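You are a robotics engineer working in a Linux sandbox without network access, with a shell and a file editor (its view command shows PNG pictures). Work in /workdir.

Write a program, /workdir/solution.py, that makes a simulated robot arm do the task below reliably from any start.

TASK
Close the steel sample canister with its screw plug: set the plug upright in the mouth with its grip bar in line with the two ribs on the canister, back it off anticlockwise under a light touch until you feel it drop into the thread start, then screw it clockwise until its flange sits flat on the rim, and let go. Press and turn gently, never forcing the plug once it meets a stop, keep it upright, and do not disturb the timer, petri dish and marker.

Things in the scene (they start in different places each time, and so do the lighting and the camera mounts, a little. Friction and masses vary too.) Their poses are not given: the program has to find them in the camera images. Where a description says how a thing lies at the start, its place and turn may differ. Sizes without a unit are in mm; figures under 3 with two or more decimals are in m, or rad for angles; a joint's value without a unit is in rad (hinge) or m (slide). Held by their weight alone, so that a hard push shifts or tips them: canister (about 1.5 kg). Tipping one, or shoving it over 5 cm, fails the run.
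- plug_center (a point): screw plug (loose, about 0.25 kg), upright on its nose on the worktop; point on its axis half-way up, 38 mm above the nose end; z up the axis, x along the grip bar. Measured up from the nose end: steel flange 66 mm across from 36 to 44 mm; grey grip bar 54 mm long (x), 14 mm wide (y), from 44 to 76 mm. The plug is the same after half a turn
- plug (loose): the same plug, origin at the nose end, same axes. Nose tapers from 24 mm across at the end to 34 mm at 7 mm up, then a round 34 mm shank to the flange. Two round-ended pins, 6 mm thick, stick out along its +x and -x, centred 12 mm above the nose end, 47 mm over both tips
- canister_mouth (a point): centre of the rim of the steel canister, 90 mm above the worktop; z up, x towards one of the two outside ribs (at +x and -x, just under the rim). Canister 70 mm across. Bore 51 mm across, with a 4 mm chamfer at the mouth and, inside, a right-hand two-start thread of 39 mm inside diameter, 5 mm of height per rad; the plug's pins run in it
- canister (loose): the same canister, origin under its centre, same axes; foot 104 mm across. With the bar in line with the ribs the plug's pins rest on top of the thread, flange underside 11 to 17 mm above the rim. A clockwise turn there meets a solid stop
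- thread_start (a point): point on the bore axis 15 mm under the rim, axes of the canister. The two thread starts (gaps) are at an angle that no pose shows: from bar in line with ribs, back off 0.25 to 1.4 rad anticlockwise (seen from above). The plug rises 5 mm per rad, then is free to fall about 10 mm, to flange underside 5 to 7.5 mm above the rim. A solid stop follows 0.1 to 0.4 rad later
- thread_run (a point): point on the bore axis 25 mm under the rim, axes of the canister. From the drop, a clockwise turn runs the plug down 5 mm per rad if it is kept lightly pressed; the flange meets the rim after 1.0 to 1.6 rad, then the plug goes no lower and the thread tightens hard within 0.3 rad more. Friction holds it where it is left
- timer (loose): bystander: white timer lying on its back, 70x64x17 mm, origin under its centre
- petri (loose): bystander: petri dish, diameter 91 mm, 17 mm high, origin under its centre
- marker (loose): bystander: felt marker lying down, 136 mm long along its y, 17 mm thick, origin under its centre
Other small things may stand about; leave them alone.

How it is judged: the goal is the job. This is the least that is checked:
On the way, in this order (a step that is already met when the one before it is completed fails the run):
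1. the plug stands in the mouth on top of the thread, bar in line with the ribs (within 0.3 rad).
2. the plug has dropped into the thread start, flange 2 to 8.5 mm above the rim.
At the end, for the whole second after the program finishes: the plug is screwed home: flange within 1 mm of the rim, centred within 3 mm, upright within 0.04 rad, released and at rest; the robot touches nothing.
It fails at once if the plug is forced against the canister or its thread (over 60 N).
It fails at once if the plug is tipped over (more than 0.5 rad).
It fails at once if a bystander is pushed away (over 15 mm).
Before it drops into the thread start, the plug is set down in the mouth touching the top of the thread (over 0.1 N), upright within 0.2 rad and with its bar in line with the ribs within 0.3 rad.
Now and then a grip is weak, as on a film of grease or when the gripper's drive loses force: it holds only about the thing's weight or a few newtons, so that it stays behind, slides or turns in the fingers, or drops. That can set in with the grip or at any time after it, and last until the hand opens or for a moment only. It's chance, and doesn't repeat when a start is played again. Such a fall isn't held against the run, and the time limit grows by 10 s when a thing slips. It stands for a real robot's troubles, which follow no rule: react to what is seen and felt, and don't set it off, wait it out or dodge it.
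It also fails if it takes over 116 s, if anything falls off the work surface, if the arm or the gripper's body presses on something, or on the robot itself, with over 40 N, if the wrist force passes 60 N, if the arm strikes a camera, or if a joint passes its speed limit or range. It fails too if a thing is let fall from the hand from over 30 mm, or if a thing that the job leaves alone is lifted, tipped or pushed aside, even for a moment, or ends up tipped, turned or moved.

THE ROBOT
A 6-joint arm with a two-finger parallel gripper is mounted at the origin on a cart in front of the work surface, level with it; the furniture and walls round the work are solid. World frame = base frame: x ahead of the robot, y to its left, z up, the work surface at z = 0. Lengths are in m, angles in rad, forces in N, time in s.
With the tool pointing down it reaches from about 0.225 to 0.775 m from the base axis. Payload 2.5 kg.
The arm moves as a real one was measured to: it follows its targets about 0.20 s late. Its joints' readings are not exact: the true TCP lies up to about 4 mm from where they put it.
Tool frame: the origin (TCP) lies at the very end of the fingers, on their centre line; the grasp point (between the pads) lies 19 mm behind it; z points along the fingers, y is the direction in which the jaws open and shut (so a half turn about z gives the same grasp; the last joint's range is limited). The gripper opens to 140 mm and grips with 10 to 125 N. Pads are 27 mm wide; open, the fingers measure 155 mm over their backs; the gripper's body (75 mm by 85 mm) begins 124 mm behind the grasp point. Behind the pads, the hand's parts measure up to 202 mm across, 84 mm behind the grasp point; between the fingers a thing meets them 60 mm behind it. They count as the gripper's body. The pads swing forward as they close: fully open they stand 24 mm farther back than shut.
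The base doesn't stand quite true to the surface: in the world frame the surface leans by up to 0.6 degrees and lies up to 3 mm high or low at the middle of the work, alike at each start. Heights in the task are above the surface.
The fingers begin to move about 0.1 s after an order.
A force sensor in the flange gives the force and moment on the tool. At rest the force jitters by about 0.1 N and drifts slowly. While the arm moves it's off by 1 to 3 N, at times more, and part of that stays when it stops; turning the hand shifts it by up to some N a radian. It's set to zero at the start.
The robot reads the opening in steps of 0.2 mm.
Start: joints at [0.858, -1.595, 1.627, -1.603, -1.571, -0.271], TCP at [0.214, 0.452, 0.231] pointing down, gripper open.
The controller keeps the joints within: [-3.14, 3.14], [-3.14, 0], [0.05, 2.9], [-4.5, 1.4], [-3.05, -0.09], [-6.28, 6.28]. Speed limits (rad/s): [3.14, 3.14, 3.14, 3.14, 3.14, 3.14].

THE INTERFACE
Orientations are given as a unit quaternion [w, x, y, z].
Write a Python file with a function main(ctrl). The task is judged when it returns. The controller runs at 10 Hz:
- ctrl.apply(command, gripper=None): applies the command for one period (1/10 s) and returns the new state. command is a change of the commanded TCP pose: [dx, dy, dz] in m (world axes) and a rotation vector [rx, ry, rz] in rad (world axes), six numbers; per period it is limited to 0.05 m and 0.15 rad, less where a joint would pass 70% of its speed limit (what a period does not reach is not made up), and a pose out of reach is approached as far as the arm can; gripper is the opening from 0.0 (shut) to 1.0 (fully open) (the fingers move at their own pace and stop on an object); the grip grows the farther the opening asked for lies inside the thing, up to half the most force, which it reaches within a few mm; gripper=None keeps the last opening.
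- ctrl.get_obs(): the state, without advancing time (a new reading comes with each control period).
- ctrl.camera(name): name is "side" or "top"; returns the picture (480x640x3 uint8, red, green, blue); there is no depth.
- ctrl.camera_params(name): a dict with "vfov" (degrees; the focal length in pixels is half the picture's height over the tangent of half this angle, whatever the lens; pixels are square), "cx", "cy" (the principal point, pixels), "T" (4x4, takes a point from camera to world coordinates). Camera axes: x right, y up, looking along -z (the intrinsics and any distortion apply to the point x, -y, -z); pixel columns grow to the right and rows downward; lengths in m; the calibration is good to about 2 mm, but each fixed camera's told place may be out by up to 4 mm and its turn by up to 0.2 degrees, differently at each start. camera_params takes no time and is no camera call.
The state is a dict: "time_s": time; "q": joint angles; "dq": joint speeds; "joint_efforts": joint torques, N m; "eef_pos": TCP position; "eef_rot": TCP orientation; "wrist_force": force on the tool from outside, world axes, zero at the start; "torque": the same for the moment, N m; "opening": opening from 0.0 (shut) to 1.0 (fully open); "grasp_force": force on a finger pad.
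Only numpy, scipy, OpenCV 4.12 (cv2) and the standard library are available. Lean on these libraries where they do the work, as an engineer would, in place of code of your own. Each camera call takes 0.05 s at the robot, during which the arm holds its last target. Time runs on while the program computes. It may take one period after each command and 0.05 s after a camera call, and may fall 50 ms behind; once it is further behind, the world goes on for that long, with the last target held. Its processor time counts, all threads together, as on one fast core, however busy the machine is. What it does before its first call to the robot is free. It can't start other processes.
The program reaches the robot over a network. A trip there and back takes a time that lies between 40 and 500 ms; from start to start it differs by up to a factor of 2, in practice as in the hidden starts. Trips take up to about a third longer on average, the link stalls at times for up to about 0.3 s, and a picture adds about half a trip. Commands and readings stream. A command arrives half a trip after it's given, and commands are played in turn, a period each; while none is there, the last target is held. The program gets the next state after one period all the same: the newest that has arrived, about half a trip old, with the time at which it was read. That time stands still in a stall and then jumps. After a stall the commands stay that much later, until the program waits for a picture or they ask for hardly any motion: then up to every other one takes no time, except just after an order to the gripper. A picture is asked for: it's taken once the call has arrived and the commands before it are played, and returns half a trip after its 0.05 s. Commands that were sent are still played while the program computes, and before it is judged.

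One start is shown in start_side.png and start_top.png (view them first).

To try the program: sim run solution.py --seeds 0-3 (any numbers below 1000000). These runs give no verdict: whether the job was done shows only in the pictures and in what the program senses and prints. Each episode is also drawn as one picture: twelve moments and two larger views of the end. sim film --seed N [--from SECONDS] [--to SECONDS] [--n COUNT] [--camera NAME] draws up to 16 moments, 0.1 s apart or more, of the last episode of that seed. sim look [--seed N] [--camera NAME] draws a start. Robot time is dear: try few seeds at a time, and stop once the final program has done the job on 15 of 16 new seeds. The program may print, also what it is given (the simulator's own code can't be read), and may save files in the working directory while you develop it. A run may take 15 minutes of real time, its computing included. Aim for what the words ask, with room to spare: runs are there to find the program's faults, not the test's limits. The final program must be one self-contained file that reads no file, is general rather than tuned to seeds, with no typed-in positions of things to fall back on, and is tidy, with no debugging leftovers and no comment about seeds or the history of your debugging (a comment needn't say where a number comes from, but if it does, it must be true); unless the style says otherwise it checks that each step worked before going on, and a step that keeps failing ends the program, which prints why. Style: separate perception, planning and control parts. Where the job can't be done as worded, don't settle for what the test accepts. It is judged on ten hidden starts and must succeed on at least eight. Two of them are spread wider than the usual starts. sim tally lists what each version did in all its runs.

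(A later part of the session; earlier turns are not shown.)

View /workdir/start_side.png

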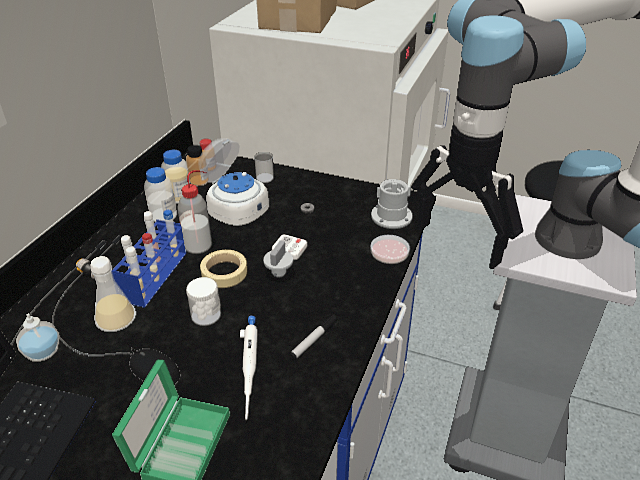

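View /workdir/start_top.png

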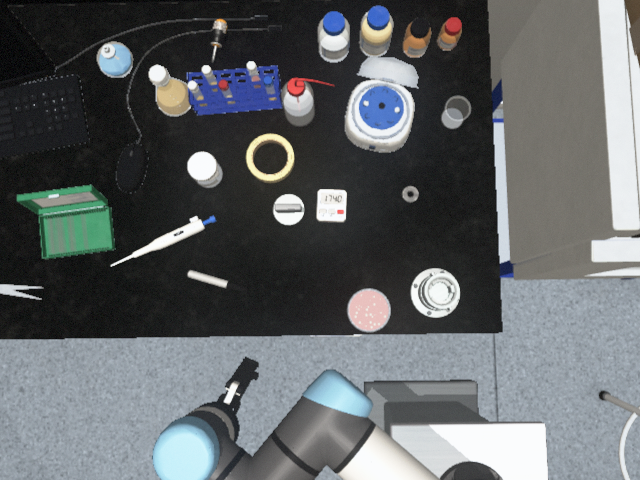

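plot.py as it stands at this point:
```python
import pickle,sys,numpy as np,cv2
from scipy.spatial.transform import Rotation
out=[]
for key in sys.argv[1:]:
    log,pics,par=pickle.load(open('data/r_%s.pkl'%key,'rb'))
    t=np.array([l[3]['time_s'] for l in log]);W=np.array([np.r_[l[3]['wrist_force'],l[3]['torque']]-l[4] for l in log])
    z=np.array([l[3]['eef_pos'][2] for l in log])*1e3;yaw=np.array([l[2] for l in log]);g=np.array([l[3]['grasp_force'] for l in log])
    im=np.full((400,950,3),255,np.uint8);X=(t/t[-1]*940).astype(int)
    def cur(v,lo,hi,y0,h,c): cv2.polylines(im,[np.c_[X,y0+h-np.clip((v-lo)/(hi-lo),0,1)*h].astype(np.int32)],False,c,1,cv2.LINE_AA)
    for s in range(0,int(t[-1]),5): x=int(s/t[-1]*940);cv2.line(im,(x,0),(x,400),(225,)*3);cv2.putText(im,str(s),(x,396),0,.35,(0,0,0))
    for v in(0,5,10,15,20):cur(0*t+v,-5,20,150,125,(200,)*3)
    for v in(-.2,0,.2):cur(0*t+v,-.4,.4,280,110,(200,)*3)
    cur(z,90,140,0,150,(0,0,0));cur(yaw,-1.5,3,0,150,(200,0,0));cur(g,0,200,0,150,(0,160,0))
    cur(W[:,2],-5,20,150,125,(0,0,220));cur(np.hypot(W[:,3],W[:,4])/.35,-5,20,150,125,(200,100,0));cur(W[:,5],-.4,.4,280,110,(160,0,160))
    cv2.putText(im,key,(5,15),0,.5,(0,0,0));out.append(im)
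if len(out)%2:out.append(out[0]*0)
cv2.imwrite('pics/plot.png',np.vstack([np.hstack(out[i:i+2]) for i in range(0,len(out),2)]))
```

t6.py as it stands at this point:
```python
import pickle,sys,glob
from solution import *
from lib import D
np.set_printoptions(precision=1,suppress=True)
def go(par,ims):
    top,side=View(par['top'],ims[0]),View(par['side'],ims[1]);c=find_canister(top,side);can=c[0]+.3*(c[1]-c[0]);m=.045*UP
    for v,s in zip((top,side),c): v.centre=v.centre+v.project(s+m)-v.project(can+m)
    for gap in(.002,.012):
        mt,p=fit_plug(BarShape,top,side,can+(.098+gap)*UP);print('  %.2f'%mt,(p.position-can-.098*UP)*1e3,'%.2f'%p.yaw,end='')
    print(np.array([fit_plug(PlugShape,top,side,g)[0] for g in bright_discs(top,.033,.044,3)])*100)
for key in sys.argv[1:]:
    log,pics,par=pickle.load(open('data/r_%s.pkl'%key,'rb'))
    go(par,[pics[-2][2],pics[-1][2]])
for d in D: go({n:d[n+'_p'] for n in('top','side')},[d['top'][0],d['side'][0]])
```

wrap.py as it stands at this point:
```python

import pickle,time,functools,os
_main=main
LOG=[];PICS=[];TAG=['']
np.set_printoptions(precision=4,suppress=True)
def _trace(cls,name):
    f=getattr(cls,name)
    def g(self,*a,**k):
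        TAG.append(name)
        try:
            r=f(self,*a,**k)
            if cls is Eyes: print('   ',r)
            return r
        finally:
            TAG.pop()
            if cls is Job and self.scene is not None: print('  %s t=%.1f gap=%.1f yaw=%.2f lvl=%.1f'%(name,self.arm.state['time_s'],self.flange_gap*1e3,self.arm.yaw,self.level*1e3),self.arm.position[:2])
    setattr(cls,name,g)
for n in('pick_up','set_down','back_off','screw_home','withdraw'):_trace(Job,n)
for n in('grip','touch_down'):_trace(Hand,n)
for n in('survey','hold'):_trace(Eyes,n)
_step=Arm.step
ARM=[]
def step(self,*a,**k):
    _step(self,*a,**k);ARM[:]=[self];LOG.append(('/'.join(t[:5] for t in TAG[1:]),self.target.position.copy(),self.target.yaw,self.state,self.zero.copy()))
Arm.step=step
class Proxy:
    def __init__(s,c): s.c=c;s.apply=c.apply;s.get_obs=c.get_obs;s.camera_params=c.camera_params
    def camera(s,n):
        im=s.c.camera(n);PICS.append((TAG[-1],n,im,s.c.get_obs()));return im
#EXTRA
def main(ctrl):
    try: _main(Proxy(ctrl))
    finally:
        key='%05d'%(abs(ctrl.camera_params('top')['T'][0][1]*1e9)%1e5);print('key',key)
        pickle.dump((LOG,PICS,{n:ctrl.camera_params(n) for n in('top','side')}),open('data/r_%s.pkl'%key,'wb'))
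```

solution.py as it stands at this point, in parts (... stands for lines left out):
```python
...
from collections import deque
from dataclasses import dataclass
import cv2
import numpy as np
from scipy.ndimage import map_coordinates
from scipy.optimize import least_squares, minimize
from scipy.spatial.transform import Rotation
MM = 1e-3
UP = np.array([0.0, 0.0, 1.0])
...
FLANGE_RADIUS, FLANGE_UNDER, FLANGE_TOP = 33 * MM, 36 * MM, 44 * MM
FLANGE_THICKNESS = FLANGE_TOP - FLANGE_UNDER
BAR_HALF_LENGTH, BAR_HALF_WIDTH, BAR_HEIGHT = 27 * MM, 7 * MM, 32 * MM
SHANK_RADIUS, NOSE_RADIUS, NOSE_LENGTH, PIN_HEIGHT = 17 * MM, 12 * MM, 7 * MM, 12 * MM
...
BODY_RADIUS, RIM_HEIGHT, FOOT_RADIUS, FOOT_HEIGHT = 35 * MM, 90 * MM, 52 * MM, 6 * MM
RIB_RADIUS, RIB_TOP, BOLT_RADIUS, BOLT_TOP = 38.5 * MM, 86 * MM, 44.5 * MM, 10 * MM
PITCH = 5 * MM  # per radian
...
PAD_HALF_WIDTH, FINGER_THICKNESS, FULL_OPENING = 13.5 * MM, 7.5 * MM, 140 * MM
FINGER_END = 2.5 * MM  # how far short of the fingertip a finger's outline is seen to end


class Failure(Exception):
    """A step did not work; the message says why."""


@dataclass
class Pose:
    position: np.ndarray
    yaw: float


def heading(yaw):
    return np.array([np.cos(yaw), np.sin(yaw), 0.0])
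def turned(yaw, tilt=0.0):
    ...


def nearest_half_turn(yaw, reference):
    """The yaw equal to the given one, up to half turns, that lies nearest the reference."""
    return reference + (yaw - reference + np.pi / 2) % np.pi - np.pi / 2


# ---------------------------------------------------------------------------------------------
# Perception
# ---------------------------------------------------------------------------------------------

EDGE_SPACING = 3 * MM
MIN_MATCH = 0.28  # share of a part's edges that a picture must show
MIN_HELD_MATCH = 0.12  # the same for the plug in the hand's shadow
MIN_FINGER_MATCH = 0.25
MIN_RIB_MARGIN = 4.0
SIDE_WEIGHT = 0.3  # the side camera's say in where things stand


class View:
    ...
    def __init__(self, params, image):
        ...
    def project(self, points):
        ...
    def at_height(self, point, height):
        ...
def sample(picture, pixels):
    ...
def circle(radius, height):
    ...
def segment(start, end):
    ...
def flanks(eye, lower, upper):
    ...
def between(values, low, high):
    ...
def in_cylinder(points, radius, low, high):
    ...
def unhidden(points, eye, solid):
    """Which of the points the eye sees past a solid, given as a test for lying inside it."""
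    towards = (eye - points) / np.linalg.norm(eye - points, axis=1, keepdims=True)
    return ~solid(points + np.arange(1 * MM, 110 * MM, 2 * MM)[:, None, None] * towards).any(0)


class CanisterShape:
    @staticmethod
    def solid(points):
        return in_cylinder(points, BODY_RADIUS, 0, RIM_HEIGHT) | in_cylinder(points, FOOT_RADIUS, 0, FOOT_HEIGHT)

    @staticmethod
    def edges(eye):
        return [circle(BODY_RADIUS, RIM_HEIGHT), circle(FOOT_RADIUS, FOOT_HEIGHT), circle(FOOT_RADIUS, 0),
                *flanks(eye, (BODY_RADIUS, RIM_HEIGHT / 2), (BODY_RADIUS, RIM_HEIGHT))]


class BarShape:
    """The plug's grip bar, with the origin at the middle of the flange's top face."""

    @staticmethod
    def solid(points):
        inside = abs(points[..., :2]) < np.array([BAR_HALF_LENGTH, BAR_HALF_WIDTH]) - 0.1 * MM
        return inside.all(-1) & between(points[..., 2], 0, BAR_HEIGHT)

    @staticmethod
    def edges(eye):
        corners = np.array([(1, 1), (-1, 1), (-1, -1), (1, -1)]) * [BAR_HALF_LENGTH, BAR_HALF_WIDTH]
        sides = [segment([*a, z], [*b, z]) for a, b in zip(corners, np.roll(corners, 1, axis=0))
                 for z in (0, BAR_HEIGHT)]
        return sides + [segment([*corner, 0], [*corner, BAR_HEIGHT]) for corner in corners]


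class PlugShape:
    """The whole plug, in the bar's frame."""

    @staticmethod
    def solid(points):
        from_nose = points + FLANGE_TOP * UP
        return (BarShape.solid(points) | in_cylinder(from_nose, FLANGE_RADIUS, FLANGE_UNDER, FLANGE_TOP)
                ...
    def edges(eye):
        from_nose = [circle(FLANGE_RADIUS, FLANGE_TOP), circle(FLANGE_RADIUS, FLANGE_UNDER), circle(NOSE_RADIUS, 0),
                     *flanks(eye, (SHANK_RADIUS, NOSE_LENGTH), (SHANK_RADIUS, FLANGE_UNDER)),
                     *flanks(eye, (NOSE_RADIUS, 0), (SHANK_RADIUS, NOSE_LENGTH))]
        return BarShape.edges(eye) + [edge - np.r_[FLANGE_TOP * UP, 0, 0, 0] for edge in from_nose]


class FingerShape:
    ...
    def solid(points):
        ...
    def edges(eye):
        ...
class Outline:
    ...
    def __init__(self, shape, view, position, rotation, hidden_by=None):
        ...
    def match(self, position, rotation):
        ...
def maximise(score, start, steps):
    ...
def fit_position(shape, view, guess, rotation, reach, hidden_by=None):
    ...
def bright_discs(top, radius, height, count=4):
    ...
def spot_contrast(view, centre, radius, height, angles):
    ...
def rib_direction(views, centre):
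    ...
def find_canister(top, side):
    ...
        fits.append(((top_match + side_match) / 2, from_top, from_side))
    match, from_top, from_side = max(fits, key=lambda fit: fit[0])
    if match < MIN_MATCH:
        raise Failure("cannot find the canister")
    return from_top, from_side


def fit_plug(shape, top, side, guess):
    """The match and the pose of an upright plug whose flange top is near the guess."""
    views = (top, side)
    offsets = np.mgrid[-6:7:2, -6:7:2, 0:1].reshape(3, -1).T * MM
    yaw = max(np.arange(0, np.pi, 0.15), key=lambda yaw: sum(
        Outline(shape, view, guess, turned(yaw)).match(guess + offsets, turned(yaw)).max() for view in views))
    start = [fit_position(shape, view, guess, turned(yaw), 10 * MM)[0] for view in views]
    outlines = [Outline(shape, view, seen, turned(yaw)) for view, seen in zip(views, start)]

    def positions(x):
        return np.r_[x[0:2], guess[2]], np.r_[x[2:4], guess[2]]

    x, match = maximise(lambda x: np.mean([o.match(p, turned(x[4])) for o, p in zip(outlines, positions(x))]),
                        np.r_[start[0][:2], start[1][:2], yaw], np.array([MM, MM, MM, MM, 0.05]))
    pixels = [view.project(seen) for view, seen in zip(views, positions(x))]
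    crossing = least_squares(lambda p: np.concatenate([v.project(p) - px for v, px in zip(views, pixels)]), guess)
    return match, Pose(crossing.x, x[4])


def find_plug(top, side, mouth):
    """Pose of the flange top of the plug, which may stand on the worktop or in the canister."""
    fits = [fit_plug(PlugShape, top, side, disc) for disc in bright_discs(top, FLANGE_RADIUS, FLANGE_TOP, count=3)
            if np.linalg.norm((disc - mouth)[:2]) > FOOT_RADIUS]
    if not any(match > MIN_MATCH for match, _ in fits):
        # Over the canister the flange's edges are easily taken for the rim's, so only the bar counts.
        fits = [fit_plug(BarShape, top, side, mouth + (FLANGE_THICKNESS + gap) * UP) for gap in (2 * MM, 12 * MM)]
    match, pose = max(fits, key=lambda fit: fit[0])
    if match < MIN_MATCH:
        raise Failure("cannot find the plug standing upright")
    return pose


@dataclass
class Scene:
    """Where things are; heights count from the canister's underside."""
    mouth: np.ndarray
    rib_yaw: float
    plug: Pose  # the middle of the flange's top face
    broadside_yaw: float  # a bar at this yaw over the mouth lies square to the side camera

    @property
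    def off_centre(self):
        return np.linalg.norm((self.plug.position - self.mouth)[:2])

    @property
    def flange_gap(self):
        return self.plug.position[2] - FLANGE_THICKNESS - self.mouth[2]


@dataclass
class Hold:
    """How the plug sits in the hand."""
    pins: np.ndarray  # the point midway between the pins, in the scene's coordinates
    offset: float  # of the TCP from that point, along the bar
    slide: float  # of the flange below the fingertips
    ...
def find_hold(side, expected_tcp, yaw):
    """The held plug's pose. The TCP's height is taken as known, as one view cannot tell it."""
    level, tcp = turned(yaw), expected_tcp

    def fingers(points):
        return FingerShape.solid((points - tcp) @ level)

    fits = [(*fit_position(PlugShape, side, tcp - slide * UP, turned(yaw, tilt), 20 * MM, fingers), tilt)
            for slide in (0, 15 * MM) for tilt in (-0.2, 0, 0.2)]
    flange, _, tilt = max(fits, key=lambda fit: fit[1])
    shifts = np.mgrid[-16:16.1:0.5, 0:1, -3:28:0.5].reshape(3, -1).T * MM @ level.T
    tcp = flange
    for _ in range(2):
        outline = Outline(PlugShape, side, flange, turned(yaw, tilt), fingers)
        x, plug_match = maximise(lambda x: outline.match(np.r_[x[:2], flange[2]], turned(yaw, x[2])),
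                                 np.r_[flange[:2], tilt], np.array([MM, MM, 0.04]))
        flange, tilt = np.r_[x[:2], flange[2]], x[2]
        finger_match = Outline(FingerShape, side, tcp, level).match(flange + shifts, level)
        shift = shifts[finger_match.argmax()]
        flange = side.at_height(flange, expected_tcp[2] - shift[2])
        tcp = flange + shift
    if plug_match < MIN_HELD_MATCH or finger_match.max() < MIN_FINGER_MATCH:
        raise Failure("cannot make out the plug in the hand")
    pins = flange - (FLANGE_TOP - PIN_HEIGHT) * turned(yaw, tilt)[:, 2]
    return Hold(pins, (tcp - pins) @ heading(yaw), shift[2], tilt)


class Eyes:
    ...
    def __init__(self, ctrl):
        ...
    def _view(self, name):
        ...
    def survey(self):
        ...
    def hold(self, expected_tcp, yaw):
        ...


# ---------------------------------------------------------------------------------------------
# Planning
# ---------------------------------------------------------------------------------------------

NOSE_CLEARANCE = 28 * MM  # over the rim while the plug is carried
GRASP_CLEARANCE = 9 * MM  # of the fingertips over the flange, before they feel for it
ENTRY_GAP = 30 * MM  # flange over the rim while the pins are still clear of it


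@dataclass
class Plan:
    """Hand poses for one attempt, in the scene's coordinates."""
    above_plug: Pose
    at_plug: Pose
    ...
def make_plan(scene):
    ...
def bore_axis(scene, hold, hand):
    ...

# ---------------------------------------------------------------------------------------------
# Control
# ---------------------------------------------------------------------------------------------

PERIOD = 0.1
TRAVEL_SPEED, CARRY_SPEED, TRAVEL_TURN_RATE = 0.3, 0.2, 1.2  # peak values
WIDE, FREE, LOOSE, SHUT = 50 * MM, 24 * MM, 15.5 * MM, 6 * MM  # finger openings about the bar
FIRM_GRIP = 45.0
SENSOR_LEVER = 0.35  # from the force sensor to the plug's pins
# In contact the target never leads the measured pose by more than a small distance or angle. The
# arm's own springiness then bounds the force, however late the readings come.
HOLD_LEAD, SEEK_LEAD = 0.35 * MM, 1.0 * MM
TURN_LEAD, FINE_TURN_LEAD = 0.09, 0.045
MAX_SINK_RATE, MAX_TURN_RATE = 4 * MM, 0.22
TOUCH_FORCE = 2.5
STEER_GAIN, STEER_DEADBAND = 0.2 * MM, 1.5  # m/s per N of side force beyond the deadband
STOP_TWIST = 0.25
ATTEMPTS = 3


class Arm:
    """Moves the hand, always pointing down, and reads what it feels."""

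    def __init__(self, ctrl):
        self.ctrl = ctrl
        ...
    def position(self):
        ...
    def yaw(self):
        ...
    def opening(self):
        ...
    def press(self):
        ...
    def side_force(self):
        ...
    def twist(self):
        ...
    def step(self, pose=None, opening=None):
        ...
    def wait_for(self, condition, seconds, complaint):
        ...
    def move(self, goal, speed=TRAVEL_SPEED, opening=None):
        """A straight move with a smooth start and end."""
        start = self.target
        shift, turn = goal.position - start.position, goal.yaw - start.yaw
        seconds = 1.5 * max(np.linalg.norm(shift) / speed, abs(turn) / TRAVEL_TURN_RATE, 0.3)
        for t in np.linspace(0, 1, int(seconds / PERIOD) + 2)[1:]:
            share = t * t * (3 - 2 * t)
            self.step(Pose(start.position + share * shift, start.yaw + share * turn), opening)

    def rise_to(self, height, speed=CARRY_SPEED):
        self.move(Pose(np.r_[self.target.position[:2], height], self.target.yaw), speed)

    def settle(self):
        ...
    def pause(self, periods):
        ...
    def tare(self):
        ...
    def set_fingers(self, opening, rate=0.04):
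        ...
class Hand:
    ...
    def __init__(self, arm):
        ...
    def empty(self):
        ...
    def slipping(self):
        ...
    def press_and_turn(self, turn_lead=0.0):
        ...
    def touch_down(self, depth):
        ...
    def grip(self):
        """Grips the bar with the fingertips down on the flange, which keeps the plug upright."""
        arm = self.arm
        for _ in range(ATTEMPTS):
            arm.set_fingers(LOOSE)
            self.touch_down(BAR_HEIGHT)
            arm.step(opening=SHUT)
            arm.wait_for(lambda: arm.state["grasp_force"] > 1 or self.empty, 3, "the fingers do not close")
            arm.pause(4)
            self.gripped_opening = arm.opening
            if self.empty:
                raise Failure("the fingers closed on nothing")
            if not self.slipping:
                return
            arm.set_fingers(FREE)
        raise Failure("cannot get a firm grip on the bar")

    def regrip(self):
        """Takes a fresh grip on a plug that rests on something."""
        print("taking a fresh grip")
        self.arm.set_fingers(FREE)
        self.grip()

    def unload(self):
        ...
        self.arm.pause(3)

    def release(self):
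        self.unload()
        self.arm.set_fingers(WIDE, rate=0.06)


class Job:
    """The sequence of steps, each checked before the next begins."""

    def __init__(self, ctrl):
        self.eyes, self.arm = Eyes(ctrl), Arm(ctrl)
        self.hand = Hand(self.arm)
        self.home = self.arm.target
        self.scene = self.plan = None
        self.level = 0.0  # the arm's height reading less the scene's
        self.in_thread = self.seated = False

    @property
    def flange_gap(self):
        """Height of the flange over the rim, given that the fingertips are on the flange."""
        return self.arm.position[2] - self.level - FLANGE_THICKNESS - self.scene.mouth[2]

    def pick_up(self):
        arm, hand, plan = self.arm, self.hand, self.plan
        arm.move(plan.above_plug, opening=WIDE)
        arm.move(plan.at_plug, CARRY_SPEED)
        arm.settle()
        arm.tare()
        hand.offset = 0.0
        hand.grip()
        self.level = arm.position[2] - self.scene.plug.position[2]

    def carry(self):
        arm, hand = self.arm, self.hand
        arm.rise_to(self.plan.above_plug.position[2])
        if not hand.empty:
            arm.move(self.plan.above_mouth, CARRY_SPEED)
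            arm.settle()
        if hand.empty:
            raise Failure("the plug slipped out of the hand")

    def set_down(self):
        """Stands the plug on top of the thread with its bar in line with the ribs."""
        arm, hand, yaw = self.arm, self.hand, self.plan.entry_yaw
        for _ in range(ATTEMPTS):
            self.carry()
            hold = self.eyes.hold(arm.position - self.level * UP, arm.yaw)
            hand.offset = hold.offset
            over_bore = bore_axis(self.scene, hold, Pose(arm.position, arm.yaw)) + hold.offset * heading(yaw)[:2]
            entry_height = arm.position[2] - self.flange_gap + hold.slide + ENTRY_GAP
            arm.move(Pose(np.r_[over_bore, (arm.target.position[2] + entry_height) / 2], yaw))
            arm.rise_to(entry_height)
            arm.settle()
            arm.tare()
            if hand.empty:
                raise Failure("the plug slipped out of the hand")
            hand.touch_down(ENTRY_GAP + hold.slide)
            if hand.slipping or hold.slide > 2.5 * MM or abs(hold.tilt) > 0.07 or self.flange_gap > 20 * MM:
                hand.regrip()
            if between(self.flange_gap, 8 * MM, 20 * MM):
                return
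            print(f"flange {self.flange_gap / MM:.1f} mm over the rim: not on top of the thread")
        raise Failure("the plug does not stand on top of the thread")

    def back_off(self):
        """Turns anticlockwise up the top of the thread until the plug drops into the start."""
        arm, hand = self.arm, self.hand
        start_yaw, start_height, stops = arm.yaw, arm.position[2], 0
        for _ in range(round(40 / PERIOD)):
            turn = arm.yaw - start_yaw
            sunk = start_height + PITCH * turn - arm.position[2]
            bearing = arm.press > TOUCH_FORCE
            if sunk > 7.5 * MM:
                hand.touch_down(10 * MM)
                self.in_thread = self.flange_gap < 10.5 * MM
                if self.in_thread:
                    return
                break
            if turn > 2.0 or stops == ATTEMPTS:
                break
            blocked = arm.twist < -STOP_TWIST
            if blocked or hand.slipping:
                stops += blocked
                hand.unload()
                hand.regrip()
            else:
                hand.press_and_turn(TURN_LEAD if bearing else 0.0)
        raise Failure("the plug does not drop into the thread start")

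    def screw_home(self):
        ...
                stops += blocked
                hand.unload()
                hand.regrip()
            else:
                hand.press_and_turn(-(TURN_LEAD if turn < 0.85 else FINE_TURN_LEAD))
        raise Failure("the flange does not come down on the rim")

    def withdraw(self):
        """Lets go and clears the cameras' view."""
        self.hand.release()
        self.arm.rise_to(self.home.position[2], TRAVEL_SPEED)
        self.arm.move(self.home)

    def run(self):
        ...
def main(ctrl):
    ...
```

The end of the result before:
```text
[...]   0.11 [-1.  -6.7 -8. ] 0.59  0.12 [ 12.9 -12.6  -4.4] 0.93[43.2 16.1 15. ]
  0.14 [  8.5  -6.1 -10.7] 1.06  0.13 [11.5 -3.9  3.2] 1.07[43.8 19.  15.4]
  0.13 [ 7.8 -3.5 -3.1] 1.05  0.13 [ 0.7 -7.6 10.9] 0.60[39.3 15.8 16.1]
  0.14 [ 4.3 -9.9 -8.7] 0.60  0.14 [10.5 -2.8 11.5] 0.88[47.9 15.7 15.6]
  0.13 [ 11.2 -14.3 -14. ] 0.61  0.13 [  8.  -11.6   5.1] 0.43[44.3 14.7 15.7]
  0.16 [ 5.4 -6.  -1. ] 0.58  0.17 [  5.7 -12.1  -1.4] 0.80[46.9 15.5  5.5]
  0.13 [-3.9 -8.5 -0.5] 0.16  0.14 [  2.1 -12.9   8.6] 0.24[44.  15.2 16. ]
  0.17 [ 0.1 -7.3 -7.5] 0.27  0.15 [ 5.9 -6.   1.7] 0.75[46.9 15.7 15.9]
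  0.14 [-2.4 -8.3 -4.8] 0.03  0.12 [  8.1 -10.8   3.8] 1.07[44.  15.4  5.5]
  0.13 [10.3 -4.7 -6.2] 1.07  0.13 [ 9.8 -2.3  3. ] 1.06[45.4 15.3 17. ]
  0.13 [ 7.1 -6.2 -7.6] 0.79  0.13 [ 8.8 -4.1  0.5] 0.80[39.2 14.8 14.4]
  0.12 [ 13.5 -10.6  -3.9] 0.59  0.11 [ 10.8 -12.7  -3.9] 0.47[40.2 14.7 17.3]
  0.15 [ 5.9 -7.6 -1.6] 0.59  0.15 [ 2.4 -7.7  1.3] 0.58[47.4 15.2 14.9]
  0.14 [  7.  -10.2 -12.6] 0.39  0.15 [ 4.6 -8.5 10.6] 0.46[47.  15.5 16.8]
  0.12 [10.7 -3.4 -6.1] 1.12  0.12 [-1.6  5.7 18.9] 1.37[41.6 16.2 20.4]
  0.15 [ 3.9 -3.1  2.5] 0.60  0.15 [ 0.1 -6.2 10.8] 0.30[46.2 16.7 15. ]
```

```bash
cd /workdir; python3 - <<'E'
s=open('solution.py').read()
def rep(a,b):
    global s
    assert s.count(a)==1,(s.count(a),a)
    s=s.replace(a,b)
rep('''class BarShape:
    """The plug's grip bar, with the origin at the middle of the flange's top face."""''','''class PlugTopShape:
    """The plug's grip bar and its flange's top face, with the origin at the middle of that face."""''')
rep("return sides + [segment([*corner, 0], [*corner, BAR_HEIGHT]) for corner in corners]","uprights = [segment([*corner, 0], [*corner, BAR_HEIGHT]) for corner in corners]\n        return [circle(FLANGE_RADIUS, 0), *sides, *uprights]")
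rep("in the bar's frame","with the same origin")
rep("[circle(FLANGE_RADIUS, FLANGE_TOP), circle","[circle")
a=s.index('def fit_plug');b=s.index('@dataclass\nclass Scene')
s=s[:a]+'''def best_yaw(shape, views, positions):
    """The yaw and the one of the positions at which the shape best matches all the views."""
    yaws = np.arange(0, np.pi, 0.12)
    match = np.array([sum(Outline(shape, view, positions.mean(0), turned(yaw)).match(positions, turned(yaw))
                          for view in views) for yaw in yaws])
    row, column = np.unravel_index(match.argmax(), match.shape)
    return yaws[row], positions[column]


def fit_standing_plug(views, guess):
    """The match and the pose of a plug on the worktop. The views are fitted apart, then crossed."""
    yaw, _ = best_yaw(PlugShape, views, guess + np.mgrid[-6:7:2, -6:7:2, 0:1].reshape(3, -1).T * MM)
    start = [fit_position(PlugShape, view, guess, turned(yaw), 10 * MM)[0] for view in views]
    outlines = [Outline(PlugShape, view, seen, turned(yaw)) for view, seen in zip(views, start)]

    def positions(x):
        return np.r_[x[0:2], guess[2]], np.r_[x[2:4], guess[2]]

    x, match = maximise(lambda x: np.mean([o.match(p, turned(x[4])) for o, p in zip(outlines, positions(x))]),
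                        np.r_[start[0][:2], start[1][:2], yaw], np.array([MM, MM, MM, MM, 0.05]))
    pixels = [view.project(seen) for view, seen in zip(views, positions(x))]
    crossing = least_squares(lambda p: np.concatenate([v.project(p) - px for v, px in zip(views, pixels)]), guess)
    return match, Pose(crossing.x, x[4])


def fit_inserted_plug(views, mouth):
    """The match and the pose of a plug in the canister's mouth."""
    shifts = np.mgrid[-2:3:2, -2:3:2, -2:27:1.5].reshape(3, -1).T * MM
    yaw, position = best_yaw(PlugTopShape, views, mouth + FLANGE_THICKNESS * UP + shifts)
    outlines = [Outline(PlugTopShape, view, position, turned(yaw)) for view in views]
    x, match = maximise(lambda x: np.mean([outline.match(x[:3], turned(x[3])) for outline in outlines]),
                        np.r_[position, yaw], np.array([MM, MM, MM, 0.05]))
    return match, Pose(x[:3], x[3])


def find_plug(top, side, mouth):
    """Pose of the flange top of the plug, which may stand on the worktop or in the canister."""
    fits = [fit_standing_plug((top, side), disc) for disc in bright_discs(top, FLANGE_RADIUS, FLANGE_TOP)
            if np.linalg.norm((disc - mouth)[:2]) > FOOT_RADIUS]
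    if not any(match > MIN_MATCH for match, _ in fits):
        fits = [fit_inserted_plug((top, side), mouth)]
    match, pose = max(fits, key=lambda fit: fit[0])
    if match < MIN_MATCH:
        raise Failure("cannot find the plug standing upright")
    return pose


'''+s[b:]
s=s.replace('BarShape','PlugTopShape')
open('solution.py','w').write(s)
E
sed -i 's/for gap in(.002,.012)/for gap in(0,)/; s/fit_plug(BarShape,top,side,can+(.098+gap)\*UP)/fit_inserted_plug((top,side),can+.09*UP)/; s/fit_plug(PlugShape,top,side,g)/fit_standing_plug((top,side),g)/' t6.py; python3 t6.py 77966 03123 12433
```

```text
  0.28 [-0.7  1.7 -2.3] 2.34[16.2 14.3 20.2]
  0.28 [-0.9  2.3 -1.3] 2.23[15.7 15.1  7.4]
  0.32 [-0.9  2.1 -1.2] 2.26[15.4 18.  19.3]
  0.16 [-0.6 -2.  -4.5] 1.09[43.2 16.  18.5]
  0.16 [-3.   2.1 -1.8] 1.05[43.8 19.2 15.8]
  0.17 [-0.1 -2.2 -3.2] 1.25[39.2 15.7 15.2]
  0.17 [ 3.   1.3 -3.7] 0.77[47.7 15.5 18. ]
  0.16 [ 2.6 -0.4 -4.4] 0.75[45.3 17.6 14.7]
  0.17 [-1.8 -0.8 -4. ] 0.41[46.9 15.7  5.4]
  0.14 [-1.3 -2.6 -6.1] 0.16[44.  14.7 15.2]
  0.19 [ 2.5  1.5 -2.4] 0.36[47.1 15.7 16. ]
  0.15 [-2.3 -2.6 -1.3] 0.02[44.1 15.4  5.9]
  0.15 [ 2.8  2.9 -3.4] 1.30[45.5 15.1 15.2]
  0.16 [ 3.3  2.3 -4.1] 0.72[39.2 14.8 13.8]
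  0.14 [ 0.  -2.3 -4.4] 0.97[40.2 14.8 14.7]
  0.17 [ 1.7  0.8 -4.4] 0.64[47.4 15.2 14.1]
  0.15 [ 2.9  1.1 -2.9] 0.55[47.1 15.5 15.6]
  0.17 [ 2.7  1.8 -4.3] 1.35[41.6 16.2 18.6]
  0.17 [ 2.3  1.9 -2.7] 0.49[46.3 16.8 15. ]
```

```bash
cd /workdir; python3 - <<'E'
s=open('solution.py').read()
def rep(a,b):
    global s
    assert s.count(a)==1,(s.count(a),a)
    s=s.replace(a,b)
rep("MIN_HELD_MATCH = 0.12","MIN_INSERTED_MATCH = 0.22  # the same for the plug's top over the canister\nMIN_HELD_MATCH = 0.12")
rep('''    if not any(match > MIN_MATCH for match, _ in fits):
        fits = [fit_inserted_plug((top, side), mouth)]
    match, pose = max(fits, key=lambda fit: fit[0])
    if match < MIN_MATCH:
''','''    match, pose = max(fits, key=lambda fit: fit[0])
    if match > MIN_MATCH:
        return pose
    match, pose = fit_inserted_plug((top, side), mouth)
    if match < MIN_INSERTED_MATCH:
''')
rep('''    @property
    def off_centre(self):
        return np.linalg.norm((self.plug.position - self.mouth)[:2])
''','''    @property
    def plug_inserted(self):
        return np.linalg.norm((self.plug.position - self.mouth)[:2]) < BODY_RADIUS
''')
rep('''    pins: np.ndarray  # the point midway between the pins, in the scene's coordinates
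    offset: float  # of the TCP from that point, along the bar
''','''    tcp: np.ndarray  # in the scene's coordinates
    offset: float  # of the TCP from the point midway between the pins, along the bar
''')
rep("Hold(pins, ","Hold(tcp, ")
rep("turned(yaw, tilt), 20 * MM","turned(yaw, tilt), 24 * MM")
a=s.index('@dataclass\nclass Plan');b=s.index('# ---------------------------------------------------------------------------------------------\n# Control')
s=s[:a]+'''@dataclass
class Plan:
    """Hand poses in the arm's coordinates."""
    above_plug: Pose
    at_plug: Pose
    above_mouth: Pose  # shows the bar's side to the side camera
    at_mouth: Pose  # plug over the bore, bar in line with the ribs


def make_plan(scene, misfit, hold=None):
    """misfit takes the scene's coordinates to the arm's; hold, once seen, sharpens the aim."""
    plug, mouth = scene.plug.position + misfit, scene.mouth + misfit
    offset, slide = (hold.offset, hold.slide) if hold else (0.0, 0.0)
    carry_height = mouth[2] + NOSE_CLEARANCE + FLANGE_TOP
    entry_yaw = nearest_half_turn(scene.rib_yaw, scene.broadside_yaw)
    look_yaw = np.clip(entry_yaw, scene.broadside_yaw - LOOK_SKEW, scene.broadside_yaw + LOOK_SKEW)
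    grasp_yaw = nearest_half_turn(scene.plug.yaw, look_yaw)
    entry = mouth + offset * heading(entry_yaw) + (ENTRY_GAP + FLANGE_THICKNESS + slide) * UP
    return Plan(above_plug=Pose(np.r_[plug[:2], carry_height], grasp_yaw),
                at_plug=Pose(plug + GRASP_CLEARANCE * UP, grasp_yaw),
                above_mouth=Pose(np.r_[mouth[:2], carry_height], look_yaw),
                at_mouth=Pose(entry, entry_yaw))


'''+s[b:]
rep("GRASP_CLEARANCE = 9 * MM","GRASP_CLEARANCE = 13 * MM")
rep("ENTRY_GAP = 30 * MM  # flange over the rim while the pins are still clear of it\n","ENTRY_GAP = 31 * MM  # flange over the rim while the pins are still clear of it\nLOOK_SKEW = 0.6  # how far from square to the side camera the held bar can be measured\n")
rep("0.35 * MM, 1.0 * MM","0.35 * MM, 1.4 * MM")
rep("50 * MM, 24 * MM","56 * MM, 24 * MM")
rep("STOP_TWIST = 0.25\n","STOP_TWIST = 0.25\nBUMP_FORCE = 20.0\n")
rep('''start.yaw + share * turn), opening)
''','''start.yaw + share * turn), opening)
            if abs(self.press) > BUMP_FORCE:
                self.step(Pose(self.position, self.yaw))
                raise Failure("the hand ran into something")
''')
rep('''arm.wait_for(lambda: arm.state["grasp_force"] > 1 or self.empty, 3, "the fingers do not close")
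            arm.pause(4)''','''arm.wait_for(lambda: arm.opening < LOOSE - 1 * MM, 3, "the fingers do not close")
            arm.pause(2)''')
rep('''                return
            arm.set_fingers(FREE)''','''                return
            print("the grip is weak")
            arm.set_fingers(FREE)''')
a=s.index('class Job:');b=s.index('    def back_off')
s=s[:a]+'''class Job:
    """The sequence of steps, each checked before the next begins."""

    def __init__(self, ctrl):
        self.eyes, self.arm = Eyes(ctrl), Arm(ctrl)
        self.hand = Hand(self.arm)
        self.home = self.arm.target
        self.scene = None
        self.misfit = np.zeros(3)  # the arm's coordinates less the scene's, learnt on the way
        self.carrying = self.in_thread = self.seated = False

    @property
    def flange_gap(self):
        """Height of the flange over the rim, given that the fingertips are on the flange."""
        return (self.arm.position - self.misfit - self.scene.mouth)[2] - FLANGE_THICKNESS

    def check_held(self):
        if self.hand.empty:
            self.carrying = False
            raise Failure("the plug slipped out of the hand")

    def pick_up(self):
        arm, hand, plan = self.arm, self.hand, make_plan(self.scene, self.misfit)
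        arm.move(plan.above_plug, opening=WIDE)
        arm.move(plan.at_plug, CARRY_SPEED)
        arm.settle()
        arm.tare()
        hand.offset = 0.0
        hand.grip()
        if not self.scene.plug_inserted:
            self.misfit[2] = arm.position[2] - self.scene.plug.position[2]

    def carry(self):
        """Brings the plug over the mouth and returns how it sits in the hand there."""
        arm, plan = self.arm, make_plan(self.scene, self.misfit)
        self.carrying = True
        arm.rise_to(plan.above_mouth.position[2])
        self.check_held()
        arm.move(plan.above_mouth, CARRY_SPEED)
        arm.settle()
        self.check_held()
        hold = self.eyes.hold(arm.position - self.misfit, arm.yaw)
        self.misfit[:2] = (arm.position - hold.tcp)[:2]
        return hold

    def set_down(self):
        """Stands the plug on top of the thread with its bar in line with the ribs."""
        arm, hand = self.arm, self.hand
        for _ in range(ATTEMPTS):
            hold = self.carry()
            hand.offset = hold.offset
            entry = make_plan(self.scene, self.misfit, hold).at_mouth
            arm.move(Pose(np.r_[entry.position[:2], (arm.position[2] + entry.position[2]) / 2], entry.yaw))
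            arm.move(entry)
            arm.settle()
            self.check_held()
            arm.tare()
            hand.touch_down(ENTRY_GAP + hold.slide)
            if hand.slipping or hold.slide > 1.5 * MM or abs(hold.tilt) > 0.05 or self.flange_gap > 20 * MM:
                hand.regrip()
            if between(self.flange_gap, 8 * MM, 20 * MM):
                return
            print(f"flange {self.flange_gap / MM:.1f} mm over the rim: not on top of the thread")
        raise Failure("the plug does not stand on top of the thread")

'''+s[b:]
rep('''                self.in_thread = self.flange_gap < 10.5 * MM
                if self.in_thread:
                    return
''','''                if self.flange_gap < 10.5 * MM:
                    self.carrying, self.in_thread = False, True
                    return
''')
a=s.index('    def withdraw');b=s.index('def main')
s=s[:a]+'''    def put_back(self):
        """Returns the plug to where it was picked up."""
        arm, plan = self.arm, make_plan(self.scene, self.misfit)
        arm.rise_to(plan.above_plug.position[2])
        arm.move(plan.above_plug, CARRY_SPEED)
        arm.rise_to(plan.at_plug.position[2] + BAR_HEIGHT / 2)
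        arm.settle()
        arm.tare()
        if not self.hand.empty:
            self.hand.touch_down(2 * BAR_HEIGHT)
        self.carrying = False

    def withdraw(self):
        """Lets go and clears the cameras' view."""
        self.hand.release()
        self.arm.tare()
        self.arm.rise_to(self.home.position[2], TRAVEL_SPEED)
        self.arm.move(self.home)

    def close_canister(self):
        self.pick_up()
        if not self.in_thread:
            self.set_down()
            self.back_off()
        self.screw_home()

    def run(self):
        self.scene = self.eyes.survey()
        for _ in range(ATTEMPTS):
            try:
                self.close_canister()
            except Failure as failure:
                print(failure)
                if self.carrying and not self.hand.empty:
                    self.put_back()
            self.withdraw()
            self.scene = self.eyes.survey()
            if self.seated and self.scene.plug_inserted and self.scene.flange_gap < 3 * MM:
                print("the canister is closed")
                return
            self.carrying = self.seated = False
            self.in_thread = self.in_thread and self.scene.plug_inserted
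        raise Failure(f"the canister is still open after {ATTEMPTS} attempts")


'''+s[b:]
open('solution.py','w').write(s)
E
sed -i 's/self.level\*1e3/self.misfit[2]*1e3/; s/self.arm.position\[:2\])/self.arm.position[:2]-self.hand.offset*heading(self.arm.yaw)[:2]-self.scene.mouth[:2],self.misfit[:2])/; s/print(.   .,r)/print("   ",str(r).replace("np.float64",""))/' wrap.py
sed -i 's/range(120)/range(200)/; s/-0.02)/-0.03)/; s/>.3 or/>.2 or/; s/>.35/>.9/' extra.py
cat solution.py <(sed '/#EXTRA/r extra.py' wrap.py) > dev.py; sim run dev.py --seeds 4-7 | tee last.txt; python3 plot.py $(awk '/key/{print $2}' last.txt)
```

View /workdir/pics/plot.png

```text
seed 4: ran (118.07 s, 3.02 s of it while the program computed)
  peaks (forces smoothed over 0.04 s; joint_speed as a share of its limit): {'wrist_N': 15.23, 'joint_speed': 0.26}
  printed:
        Scene(mouth=array([0.5249, 0.011 , 0.09  ]), rib_yaw=(2.722713633111154), plug=Pose(position=array([0.4733, 0.3616, 0.0431]), yaw=(0.3900515172474743)), broadside_yaw=(0.3007588488717501))
      pick_up t=12.3 gap=-54.9 yaw=0.39 lvl=5.4 [-0.0513  0.3507] [0. 0.]
        Hold(tcp=array([0.5198, 0.0132, 0.1617]), offset=(-0.0032373083525398623), slide=(0.003), tilt=(0.03946936094702179))
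    taking a fresh grip
      set_down t=29.9 gap=16.3 yaw=-0.42 lvl=5.4 [ 0.0051 -0.0013] [ 0.0049 -0.0015]
      back_off t=42.2 gap=8.9 yaw=0.47 lvl=5.4 [ 0.0055 -0.0008] [ 0.0049 -0.0015]
      screw_home t=65.9 gap=5.2 yaw=-1.64 lvl=5.4 [0.0034 0.0005] [ 0.0049 -0.0015]
    the flange does not come down on the rim
      withdraw t=72.1 gap=127.8 yaw=0.95 lvl=5.4 [-0.2884  0.4151] [ 0.0049 -0.0015]
        Scene(mouth=array([0.5223, 0.0117, 0.09  ]), rib_yaw=(1.9024088846738192), plug=Pose(position=array([0.5241, 0.0096, 0.095 ]), yaw=(1.506060367117141)), broadside_yaw=(0.29904899330943363))
      pick_up t=87.1 gap=0.7 yaw=-1.64 lvl=5.4 [ 0.0067 -0.0037] [ 0.0049 -0.0015]
      screw_home t=88.3 gap=0.7 yaw=-1.74 lvl=5.4 [ 0.0068 -0.0034] [ 0.0049 -0.0015]
      withdraw t=114.5 gap=127.8 yaw=0.99 lvl=5.4 [-0.2972  0.4243] [ 0.0049 -0.0015]
        Scene(mouth=array([0.5271, 0.0098, 0.09  ]), rib_yaw=(1.1344640137963142), plug=Pose(position=array([0.5276, 0.0088, 0.0949]), yaw=(0.49960987513405586)), broadside_yaw=(0.30206184524663265))
    the canister is closed
    key 32008
seed 5: ran (82.85 s, 1.92 s of it while the program computed)
  peaks (forces smoothed over 0.04 s; joint_speed as a share of its limit): {'wrist_N': 11.25, 'joint_speed': 0.39}
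  printed:
        Scene(mouth=array([ 0.64  , -0.0084,  0.09  ]), rib_yaw=(2.9321531433504737), plug=Pose(position=array([0.5673, 0.2541, 0.0428]), yaw=(1.6145383437303433)), broadside_yaw=(0.36337971202435204))
      pick_up t=15.0 gap=-55.2 yaw=-1.53 lvl=6.6 [-0.0722  0.2625] [0. 0.]
        Hold(tcp=array([ 0.638 , -0.0103,  0.1617]), offset=(0.0010320573050083637), slide=(0.0005), tilt=(-0.014623730435551478))
      set_down t=30.5 gap=15.6 yaw=-0.21 lvl=6.6 [0.0019 0.0023] [0.0018 0.0023]
      back_off t=40.9 gap=5.7 yaw=0.25 lvl=6.6 [0.0016 0.0023] [0.0018 0.0023]
      screw_home t=52.5 gap=0.6 yaw=-0.87 lvl=6.6 [0.0018 0.0024] [0.0018 0.0023]
      withdraw t=79.0 gap=126.6 yaw=0.89 lvl=6.6 [-0.3895  0.42  ] [0.0018 0.0023]
        Scene(mouth=array([ 0.6412, -0.0093,  0.09  ]), rib_yaw=(2.548180707911721), plug=Pose(position=array([ 0.641 , -0.0078,  0.096 ]), yaw=(1.478607289133143)), broadside_yaw=(0.36399803029273253))
    the canister is closed
    key 10385
seed 6: ran (88.55 s, 1.96 s of it while the program computed)
  peaks (forces smoothed over 0.04 s; joint_speed as a share of its limit): {'wrist_N': 14.51, 'joint_speed': 0.29}
  printed:
        Scene(mouth=array([0.4388, 0.0407, 0.09  ]), rib_yaw=(3.01941960595019), plug=Pose(position=array([0.5146, 0.252 , 0.0437]), yaw=(2.398722607758075)), broadside_yaw=(0.24835462713337086))
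      pick_up t=13.8 gap=-54.3 yaw=-0.74 lvl=5.2 [0.0762 0.2114] [0. 0.]
        Hold(tcp=array([0.4382, 0.0367, 0.1618]), offset=(0.0004962606817762547), slide=(0.0005), tilt=(-0.015742503921192103))
      set_down t=31.1 gap=11.1 yaw=-0.12 lvl=5.2 [0.0009 0.0041] [0.0006 0.0042]
    taking a fresh grip
      back_off t=53.3 gap=5.3 yaw=1.11 lvl=5.2 [0.0006 0.0042] [0.0006 0.0042]
      screw_home t=65.6 gap=0.1 yaw=-0.03 lvl=5.2 [0.0008 0.0043] [0.0006 0.0042]
      withdraw t=84.8 gap=128.2 yaw=0.85 lvl=5.2 [-0.1881  0.3456] [0.0006 0.0042]
        Scene(mouth=array([0.4394, 0.0407, 0.09  ]), rib_yaw=(2.792526803190927), plug=Pose(position=array([0.4383, 0.0409, 0.0961]), yaw=(2.501241059154684)), broadside_yaw=(0.24878962362925996))
    the canister is closed
    key 62345
seed 7: ran (76.3 s, 2.0 s of it while the program computed)
  peaks (forces smoothed over 0.04 s; joint_speed as a share of its limit): {'wrist_N': 10.54, 'joint_speed': 0.45}
  printed:
        Scene(mouth=array([0.5386, 0.117 , 0.09  ]), rib_yaw=(2.8623399732707004), plug=Pose(position=array([0.5213, 0.3808, 0.042 ]), yaw=(1.4391328915502346)), broadside_yaw=(0.3474843976541179))
      pick_up t=13.5 gap=-56.0 yaw=-1.70 lvl=6.7 [-0.017   0.2639] [0. 0.]
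        Hold(tcp=array([0.5399, 0.1142, 0.1618]), offset=(0.0009464809259953936), slide=(0.0), tilt=(0.013952981673945269))
      set_down t=28.0 gap=13.0 yaw=-0.28 lvl=6.7 [-0.0013  0.003 ] [-0.0015  0.0031]
      back_off t=38.1 gap=4.4 yaw=0.40 lvl=6.7 [-0.0013  0.0028] [-0.0015  0.0031]
      screw_home t=48.2 gap=-1.0 yaw=-0.74 lvl=6.7 [-0.0012  0.0031] [-0.0015  0.0031]
      withdraw t=72.8 gap=126.5 yaw=0.96 lvl=6.7 [-0.3058  0.3143] [-0.0015  0.0031]
        Scene(mouth=array([0.5394, 0.1162, 0.09  ]), rib_yaw=(2.3736477827122884), plug=Pose(position=array([0.5386, 0.1182, 0.0966]), yaw=(1.5084610667005516)), broadside_yaw=(0.3478818026463549))
    the canister is closed
    key 96734
seed 4 drawn, picture: /workdir/pics/film_26_4.png
seed 5 drawn, picture: /workdir/pics/film_26_5.png
seed 6 drawn, picture: /workdir/pics/film_26_6.png
seed 7 drawn, picture: /workdir/pics/film_26_7.png
4 run
```

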